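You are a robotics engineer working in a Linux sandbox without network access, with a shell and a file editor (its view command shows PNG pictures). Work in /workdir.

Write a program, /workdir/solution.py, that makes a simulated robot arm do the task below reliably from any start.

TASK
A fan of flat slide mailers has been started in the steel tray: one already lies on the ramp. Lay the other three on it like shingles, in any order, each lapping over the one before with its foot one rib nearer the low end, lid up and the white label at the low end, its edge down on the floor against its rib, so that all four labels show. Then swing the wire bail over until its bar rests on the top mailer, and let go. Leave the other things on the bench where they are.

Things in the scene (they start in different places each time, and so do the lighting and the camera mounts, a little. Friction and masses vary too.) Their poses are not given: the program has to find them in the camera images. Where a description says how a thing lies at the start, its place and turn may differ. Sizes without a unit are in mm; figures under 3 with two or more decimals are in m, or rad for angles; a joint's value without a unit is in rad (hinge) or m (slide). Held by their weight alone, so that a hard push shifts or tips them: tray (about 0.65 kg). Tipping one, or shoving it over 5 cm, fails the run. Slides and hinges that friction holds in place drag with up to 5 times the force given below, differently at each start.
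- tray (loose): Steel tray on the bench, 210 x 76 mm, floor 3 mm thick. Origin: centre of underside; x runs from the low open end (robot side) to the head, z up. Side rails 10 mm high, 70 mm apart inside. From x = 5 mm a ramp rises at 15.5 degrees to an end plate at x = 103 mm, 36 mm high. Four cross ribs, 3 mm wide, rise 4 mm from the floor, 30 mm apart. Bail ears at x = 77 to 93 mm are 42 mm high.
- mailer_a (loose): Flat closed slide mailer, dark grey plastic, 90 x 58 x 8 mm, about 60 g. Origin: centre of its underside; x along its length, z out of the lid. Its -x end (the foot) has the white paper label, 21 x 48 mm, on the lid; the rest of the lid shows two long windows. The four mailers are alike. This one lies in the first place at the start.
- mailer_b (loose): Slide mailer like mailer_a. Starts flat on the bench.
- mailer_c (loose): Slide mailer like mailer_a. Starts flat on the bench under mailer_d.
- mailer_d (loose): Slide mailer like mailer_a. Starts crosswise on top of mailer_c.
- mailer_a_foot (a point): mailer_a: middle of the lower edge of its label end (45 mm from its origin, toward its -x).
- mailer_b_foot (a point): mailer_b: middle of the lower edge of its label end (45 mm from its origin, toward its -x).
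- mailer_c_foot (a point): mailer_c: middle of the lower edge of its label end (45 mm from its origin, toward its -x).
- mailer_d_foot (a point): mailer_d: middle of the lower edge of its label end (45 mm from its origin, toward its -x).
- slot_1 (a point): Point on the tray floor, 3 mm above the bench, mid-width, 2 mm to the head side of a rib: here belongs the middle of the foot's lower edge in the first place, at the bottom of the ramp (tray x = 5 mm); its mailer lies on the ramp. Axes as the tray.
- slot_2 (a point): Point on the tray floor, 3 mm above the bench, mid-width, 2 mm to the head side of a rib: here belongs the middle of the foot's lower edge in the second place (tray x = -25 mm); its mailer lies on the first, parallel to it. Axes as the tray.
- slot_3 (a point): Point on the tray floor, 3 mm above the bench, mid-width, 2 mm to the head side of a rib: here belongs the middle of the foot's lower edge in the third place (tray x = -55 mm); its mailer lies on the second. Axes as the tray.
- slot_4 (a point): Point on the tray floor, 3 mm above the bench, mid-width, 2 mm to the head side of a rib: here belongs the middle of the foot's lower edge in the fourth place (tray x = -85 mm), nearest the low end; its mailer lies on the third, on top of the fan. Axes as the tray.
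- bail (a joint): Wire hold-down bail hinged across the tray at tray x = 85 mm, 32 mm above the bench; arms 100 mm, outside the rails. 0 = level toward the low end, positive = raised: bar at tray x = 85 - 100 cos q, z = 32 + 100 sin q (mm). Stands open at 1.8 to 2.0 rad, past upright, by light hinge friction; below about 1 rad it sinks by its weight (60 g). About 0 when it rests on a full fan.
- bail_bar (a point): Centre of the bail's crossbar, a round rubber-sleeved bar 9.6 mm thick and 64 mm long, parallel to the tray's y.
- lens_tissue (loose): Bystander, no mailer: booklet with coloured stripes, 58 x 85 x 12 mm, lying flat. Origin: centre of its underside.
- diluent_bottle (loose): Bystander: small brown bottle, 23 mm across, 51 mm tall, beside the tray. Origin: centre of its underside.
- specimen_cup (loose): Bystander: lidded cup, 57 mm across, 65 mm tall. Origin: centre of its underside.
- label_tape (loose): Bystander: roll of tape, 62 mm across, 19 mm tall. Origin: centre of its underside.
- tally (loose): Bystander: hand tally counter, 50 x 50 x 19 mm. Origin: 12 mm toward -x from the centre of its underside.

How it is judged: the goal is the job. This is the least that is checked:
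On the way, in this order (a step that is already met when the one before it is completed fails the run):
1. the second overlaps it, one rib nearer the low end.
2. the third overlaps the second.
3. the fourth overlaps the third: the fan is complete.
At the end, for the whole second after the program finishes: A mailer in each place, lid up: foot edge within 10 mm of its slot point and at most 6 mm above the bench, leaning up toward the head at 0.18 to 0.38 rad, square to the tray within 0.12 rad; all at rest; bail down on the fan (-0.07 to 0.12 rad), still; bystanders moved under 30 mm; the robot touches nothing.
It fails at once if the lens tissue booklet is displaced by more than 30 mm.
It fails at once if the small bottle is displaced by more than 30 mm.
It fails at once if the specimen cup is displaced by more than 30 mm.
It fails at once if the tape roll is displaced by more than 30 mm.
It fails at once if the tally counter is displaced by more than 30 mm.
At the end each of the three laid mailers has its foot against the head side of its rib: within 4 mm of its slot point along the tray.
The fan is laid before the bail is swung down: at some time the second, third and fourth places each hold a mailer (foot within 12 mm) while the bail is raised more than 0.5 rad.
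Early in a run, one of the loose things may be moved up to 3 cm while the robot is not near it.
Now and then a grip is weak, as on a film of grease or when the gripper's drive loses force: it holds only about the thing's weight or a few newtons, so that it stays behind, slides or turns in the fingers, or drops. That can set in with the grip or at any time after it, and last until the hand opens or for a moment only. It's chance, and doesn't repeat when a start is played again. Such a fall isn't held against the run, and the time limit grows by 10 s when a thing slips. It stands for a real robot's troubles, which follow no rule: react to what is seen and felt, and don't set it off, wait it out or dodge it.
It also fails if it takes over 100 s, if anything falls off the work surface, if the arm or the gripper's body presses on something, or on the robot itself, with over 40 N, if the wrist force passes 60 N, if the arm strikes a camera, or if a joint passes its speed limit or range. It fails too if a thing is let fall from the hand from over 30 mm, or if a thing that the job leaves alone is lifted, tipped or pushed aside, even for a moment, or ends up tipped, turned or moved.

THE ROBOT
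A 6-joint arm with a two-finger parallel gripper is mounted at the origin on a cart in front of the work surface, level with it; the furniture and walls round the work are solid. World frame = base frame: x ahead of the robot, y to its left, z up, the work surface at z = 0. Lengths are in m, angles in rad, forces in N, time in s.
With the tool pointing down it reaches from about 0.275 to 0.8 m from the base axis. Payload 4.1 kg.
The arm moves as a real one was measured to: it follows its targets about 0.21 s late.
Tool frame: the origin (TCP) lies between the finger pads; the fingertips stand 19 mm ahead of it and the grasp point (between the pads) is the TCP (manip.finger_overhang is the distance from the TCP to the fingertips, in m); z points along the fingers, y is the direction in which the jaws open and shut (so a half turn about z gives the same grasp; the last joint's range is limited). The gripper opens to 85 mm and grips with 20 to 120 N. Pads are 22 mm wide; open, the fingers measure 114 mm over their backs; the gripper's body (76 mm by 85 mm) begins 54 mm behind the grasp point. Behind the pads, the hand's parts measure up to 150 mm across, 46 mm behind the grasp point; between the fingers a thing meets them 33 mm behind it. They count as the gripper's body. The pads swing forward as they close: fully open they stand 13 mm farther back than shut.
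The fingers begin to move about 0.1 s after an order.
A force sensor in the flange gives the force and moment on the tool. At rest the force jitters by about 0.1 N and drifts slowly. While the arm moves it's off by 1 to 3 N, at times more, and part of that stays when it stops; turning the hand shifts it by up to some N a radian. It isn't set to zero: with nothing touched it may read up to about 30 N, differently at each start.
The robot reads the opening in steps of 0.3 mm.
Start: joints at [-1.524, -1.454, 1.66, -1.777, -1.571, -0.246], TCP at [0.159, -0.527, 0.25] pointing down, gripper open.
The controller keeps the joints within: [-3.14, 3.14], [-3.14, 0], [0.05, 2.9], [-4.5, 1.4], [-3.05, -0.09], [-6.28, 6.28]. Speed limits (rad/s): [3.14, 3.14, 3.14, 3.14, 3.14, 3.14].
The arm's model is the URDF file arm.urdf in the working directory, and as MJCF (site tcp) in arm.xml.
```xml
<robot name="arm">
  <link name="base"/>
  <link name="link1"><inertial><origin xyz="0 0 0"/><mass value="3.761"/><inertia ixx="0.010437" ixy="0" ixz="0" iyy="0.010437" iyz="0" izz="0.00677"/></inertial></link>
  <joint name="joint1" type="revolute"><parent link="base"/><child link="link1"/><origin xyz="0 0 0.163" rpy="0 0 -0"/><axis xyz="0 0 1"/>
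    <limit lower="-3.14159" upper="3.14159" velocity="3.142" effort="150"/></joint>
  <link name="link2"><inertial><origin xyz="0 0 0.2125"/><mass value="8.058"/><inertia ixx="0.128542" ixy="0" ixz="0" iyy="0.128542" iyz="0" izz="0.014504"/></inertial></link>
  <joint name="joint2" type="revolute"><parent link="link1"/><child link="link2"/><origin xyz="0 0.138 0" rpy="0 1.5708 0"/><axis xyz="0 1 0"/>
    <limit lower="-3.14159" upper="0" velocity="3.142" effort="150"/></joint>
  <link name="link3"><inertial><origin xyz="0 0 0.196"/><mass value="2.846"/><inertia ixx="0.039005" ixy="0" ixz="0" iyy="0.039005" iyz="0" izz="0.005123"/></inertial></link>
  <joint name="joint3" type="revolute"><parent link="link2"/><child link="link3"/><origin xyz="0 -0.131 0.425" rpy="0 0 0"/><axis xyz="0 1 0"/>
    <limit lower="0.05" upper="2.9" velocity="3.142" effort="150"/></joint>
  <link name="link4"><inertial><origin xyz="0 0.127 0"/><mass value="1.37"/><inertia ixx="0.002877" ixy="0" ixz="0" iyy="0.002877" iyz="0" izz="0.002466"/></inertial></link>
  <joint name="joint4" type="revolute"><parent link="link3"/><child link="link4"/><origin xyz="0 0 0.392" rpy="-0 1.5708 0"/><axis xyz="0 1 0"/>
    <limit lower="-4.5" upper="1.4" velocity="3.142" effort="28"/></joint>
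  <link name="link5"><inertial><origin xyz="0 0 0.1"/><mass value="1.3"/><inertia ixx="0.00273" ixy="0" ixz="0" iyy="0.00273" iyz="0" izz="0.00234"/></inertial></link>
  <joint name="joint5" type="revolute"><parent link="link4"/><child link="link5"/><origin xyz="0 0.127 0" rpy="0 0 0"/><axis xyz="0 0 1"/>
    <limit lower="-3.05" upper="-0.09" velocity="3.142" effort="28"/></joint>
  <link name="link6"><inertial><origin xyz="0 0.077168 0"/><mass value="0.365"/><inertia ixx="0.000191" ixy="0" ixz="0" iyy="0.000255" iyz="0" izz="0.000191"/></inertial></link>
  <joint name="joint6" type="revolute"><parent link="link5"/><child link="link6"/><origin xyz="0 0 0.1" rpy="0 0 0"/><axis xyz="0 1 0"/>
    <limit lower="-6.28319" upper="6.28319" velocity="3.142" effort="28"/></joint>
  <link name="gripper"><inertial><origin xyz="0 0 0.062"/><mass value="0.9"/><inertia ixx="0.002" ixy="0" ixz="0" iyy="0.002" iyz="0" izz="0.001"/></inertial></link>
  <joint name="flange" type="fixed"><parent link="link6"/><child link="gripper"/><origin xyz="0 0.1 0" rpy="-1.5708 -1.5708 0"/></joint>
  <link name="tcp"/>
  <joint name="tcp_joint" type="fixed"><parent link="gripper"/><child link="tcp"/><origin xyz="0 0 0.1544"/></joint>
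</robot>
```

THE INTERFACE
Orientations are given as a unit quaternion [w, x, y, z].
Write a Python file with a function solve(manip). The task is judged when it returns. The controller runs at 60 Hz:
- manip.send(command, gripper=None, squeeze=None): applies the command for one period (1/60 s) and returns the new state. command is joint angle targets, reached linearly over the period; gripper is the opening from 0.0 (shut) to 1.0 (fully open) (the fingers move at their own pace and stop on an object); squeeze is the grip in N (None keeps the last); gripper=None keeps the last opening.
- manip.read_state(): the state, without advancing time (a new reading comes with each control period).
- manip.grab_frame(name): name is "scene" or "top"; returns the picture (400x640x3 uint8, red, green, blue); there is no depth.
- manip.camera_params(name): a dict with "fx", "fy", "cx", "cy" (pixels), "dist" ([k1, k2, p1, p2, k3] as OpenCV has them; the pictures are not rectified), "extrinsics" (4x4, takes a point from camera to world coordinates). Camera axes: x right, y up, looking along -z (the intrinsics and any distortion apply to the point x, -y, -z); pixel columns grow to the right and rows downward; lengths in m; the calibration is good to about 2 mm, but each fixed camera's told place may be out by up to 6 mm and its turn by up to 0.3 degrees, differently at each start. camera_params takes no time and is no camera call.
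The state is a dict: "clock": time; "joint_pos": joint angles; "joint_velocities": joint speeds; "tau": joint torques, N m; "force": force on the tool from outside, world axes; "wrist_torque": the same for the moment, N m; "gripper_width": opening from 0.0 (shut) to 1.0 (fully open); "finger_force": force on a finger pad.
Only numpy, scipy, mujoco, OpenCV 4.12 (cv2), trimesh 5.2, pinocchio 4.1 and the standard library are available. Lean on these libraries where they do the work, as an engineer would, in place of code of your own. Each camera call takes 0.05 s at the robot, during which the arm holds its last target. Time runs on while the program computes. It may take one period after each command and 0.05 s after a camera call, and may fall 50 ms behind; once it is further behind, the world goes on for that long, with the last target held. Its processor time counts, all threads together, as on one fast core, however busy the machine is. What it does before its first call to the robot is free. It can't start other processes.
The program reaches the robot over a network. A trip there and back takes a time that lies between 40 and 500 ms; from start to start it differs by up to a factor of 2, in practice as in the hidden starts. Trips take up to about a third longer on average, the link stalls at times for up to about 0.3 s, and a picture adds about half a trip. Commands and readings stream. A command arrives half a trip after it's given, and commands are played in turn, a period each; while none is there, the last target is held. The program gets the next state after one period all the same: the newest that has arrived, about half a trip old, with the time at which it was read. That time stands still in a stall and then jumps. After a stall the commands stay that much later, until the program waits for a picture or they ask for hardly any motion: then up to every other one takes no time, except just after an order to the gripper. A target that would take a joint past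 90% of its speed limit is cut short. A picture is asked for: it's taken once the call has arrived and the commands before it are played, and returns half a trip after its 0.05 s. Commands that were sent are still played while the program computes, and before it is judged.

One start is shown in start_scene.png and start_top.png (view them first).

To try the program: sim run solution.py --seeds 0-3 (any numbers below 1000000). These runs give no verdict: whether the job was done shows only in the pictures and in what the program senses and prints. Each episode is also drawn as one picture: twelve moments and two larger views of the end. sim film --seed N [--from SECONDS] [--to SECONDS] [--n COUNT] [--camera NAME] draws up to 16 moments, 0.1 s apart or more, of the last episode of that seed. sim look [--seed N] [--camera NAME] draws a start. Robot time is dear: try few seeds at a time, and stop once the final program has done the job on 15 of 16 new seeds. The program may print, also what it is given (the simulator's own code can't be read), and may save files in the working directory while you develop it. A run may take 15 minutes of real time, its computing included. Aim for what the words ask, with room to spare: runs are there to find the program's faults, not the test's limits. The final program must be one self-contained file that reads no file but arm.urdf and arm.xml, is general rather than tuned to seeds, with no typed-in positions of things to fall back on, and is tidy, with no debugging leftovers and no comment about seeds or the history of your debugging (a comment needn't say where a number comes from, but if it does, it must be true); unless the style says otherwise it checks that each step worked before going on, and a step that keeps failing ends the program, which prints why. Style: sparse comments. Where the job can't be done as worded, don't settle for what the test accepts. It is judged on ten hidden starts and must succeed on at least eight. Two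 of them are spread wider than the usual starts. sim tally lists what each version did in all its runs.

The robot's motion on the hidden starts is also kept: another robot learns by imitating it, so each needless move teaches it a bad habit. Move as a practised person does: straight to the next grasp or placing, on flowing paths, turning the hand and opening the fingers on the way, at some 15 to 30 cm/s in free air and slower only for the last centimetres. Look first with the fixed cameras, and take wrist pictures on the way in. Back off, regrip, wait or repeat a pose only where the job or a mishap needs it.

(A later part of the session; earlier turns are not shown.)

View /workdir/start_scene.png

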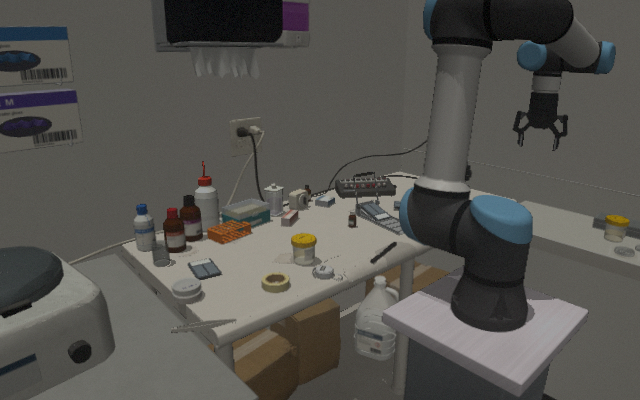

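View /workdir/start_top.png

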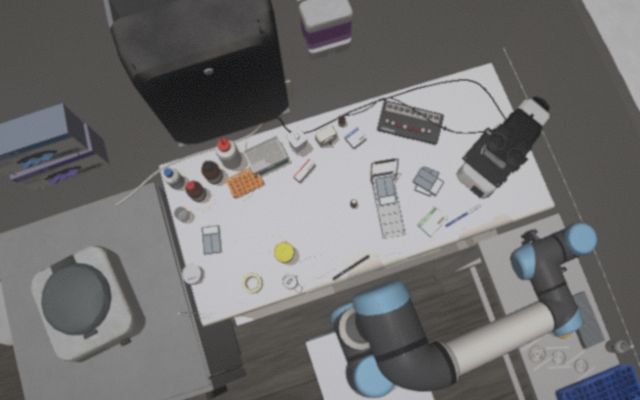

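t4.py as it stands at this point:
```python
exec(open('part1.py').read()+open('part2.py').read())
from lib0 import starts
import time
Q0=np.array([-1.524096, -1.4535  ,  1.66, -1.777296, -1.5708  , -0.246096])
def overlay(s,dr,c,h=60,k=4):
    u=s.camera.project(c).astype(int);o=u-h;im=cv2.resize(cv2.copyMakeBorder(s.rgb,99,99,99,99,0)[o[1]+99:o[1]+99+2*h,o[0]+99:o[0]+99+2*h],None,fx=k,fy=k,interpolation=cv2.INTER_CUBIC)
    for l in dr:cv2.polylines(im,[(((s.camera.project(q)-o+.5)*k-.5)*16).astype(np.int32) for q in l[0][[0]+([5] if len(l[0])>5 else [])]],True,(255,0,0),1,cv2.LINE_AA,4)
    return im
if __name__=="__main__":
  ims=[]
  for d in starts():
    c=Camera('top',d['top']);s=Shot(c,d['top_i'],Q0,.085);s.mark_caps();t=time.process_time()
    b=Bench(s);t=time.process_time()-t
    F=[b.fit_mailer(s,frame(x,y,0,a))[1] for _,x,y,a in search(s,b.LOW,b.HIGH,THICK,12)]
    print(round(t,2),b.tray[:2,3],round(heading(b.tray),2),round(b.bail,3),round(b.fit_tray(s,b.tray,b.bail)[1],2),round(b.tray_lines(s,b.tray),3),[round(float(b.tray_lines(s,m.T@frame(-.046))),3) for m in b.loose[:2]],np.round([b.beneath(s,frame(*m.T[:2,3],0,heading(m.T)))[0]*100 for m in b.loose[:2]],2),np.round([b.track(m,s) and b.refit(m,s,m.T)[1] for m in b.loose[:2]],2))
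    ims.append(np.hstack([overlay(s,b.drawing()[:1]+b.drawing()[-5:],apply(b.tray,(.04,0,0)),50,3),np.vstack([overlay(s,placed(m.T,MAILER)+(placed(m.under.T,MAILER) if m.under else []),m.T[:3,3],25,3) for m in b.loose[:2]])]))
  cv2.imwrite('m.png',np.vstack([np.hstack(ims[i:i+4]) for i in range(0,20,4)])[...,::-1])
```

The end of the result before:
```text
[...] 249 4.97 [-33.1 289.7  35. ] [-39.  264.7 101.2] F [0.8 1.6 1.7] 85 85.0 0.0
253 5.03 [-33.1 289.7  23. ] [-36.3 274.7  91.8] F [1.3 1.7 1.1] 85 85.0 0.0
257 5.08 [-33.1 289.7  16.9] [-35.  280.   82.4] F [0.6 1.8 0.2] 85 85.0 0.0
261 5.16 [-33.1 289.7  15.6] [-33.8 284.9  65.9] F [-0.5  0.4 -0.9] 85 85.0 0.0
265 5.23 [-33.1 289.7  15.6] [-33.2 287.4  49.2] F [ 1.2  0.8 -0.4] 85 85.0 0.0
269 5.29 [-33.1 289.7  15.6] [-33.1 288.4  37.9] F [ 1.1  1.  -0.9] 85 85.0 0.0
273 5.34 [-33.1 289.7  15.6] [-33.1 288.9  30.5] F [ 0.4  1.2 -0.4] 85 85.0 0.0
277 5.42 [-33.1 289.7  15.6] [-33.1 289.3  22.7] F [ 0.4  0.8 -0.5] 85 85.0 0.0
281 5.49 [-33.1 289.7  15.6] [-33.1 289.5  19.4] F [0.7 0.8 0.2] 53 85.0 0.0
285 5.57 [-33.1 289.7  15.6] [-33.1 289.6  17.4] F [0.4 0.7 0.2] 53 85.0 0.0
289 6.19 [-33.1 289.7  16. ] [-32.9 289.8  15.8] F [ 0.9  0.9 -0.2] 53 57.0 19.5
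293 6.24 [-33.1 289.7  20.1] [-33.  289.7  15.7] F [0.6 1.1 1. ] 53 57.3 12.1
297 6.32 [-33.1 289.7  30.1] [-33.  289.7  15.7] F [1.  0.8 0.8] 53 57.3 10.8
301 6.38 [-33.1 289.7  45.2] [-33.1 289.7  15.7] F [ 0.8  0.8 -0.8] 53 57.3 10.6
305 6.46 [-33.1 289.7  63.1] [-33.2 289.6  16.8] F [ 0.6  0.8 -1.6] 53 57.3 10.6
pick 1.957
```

```bash
cd /workdir; sim film --seed 0 --from 28.2 --to 31.2 --n 16 --camera scene; python3 - <<'E'
exec(open('t4.py').read().split('if __name__')[0])
import pickle
d=pickle.load(open('data/r_140435.pkl','rb'))
print([(p[0],p[3]) for p in d['pics']])
for e in d['ev']:print(e['name'],e['tray'][:2,3].round(4),round(heading(e['tray']),3))
ims=[]
for n,im,s,i in d['pics']:
    c=Camera(n,d[n]);u=c.project([.52,-.05,.03]).astype(int);ims.append(cv2.resize(im[u[1]-60:u[1]+60,u[0]-60:u[0]+60],None,fx=3.2,fy=3.2,interpolation=cv2.INTER_CUBIC))
ims+=[ims[0]*0]*(-len(ims)%5)
cv2.imwrite('m.png',np.vstack([np.hstack(ims[i:i+5]) for i in range(0,len(ims),5)])[...,::-1])
E
```

View /workdir/m.png

```text
picture: /workdir/pics/part_0_0.png
[('top', 0), ('top', 195), ('top', 287), ('scene', 287), ('scene', 423), ('top', 423), ('top', 675), ('scene', 834), ('top', 834), ('top', 1081), ('scene', 1233), ('top', 1233), ('top', 1465), ('scene', 1651), ('top', 1651)]
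find [ 0.514  -0.0552] -0.297
review_fan [ 0.5093 -0.0545] -0.299
pick [ 0.5093 -0.0545] -0.299
held_as [ 0.5093 -0.0545] -0.299
lay [ 0.5093 -0.0545] -0.299
review_fan [ 0.5083 -0.0546] -0.295
pick [ 0.5083 -0.0546] -0.295
held_as [ 0.5083 -0.0546] -0.295
lay [ 0.5083 -0.0546] -0.295
review_fan [ 0.5018 -0.0529] -0.29
pick [ 0.5018 -0.0529] -0.29
held_as [ 0.5018 -0.0529] -0.29
lay [ 0.5018 -0.0529] -0.29
review_fan [ 0.4995 -0.0549] -0.304
close_bail [ 0.4995 -0.0549] -0.304
```

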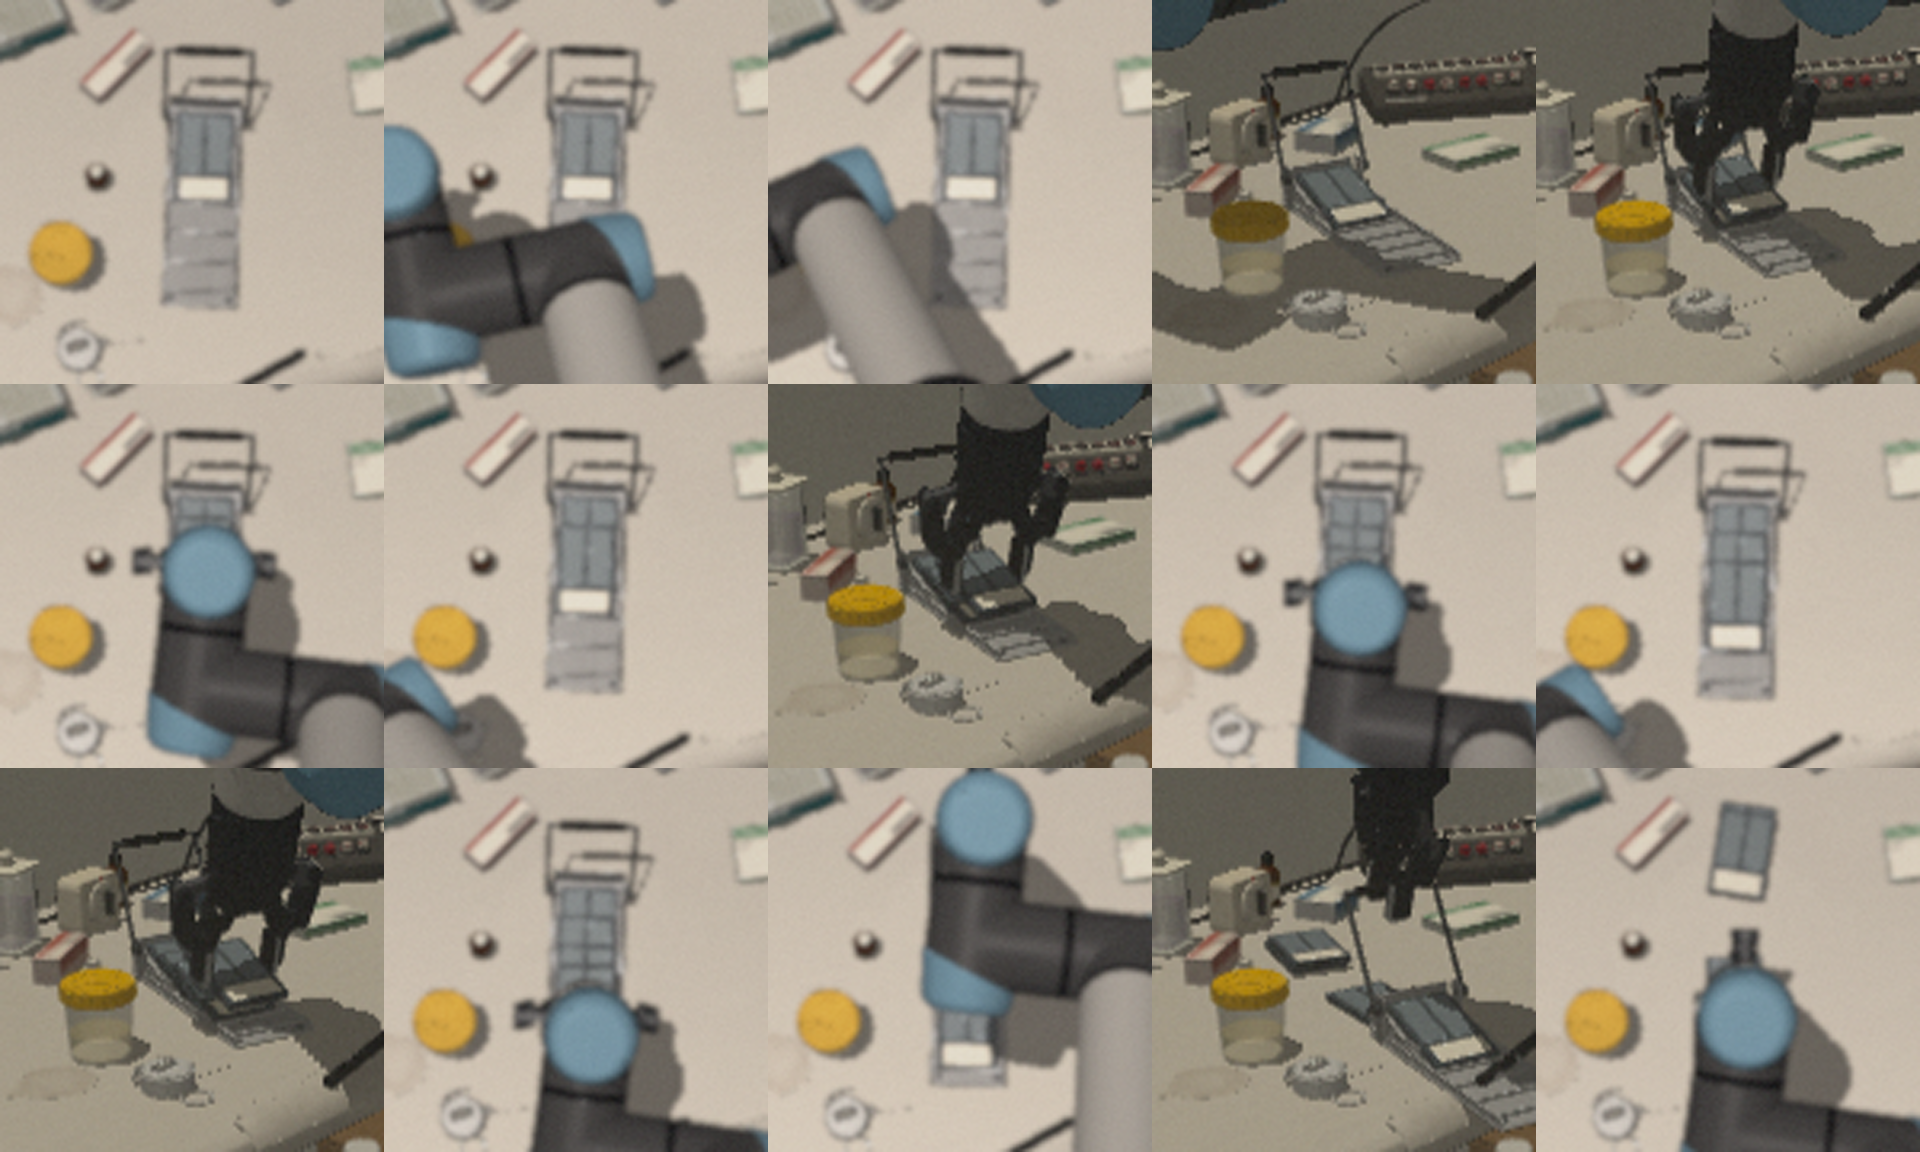

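View /workdir/pics/part_0_0.png

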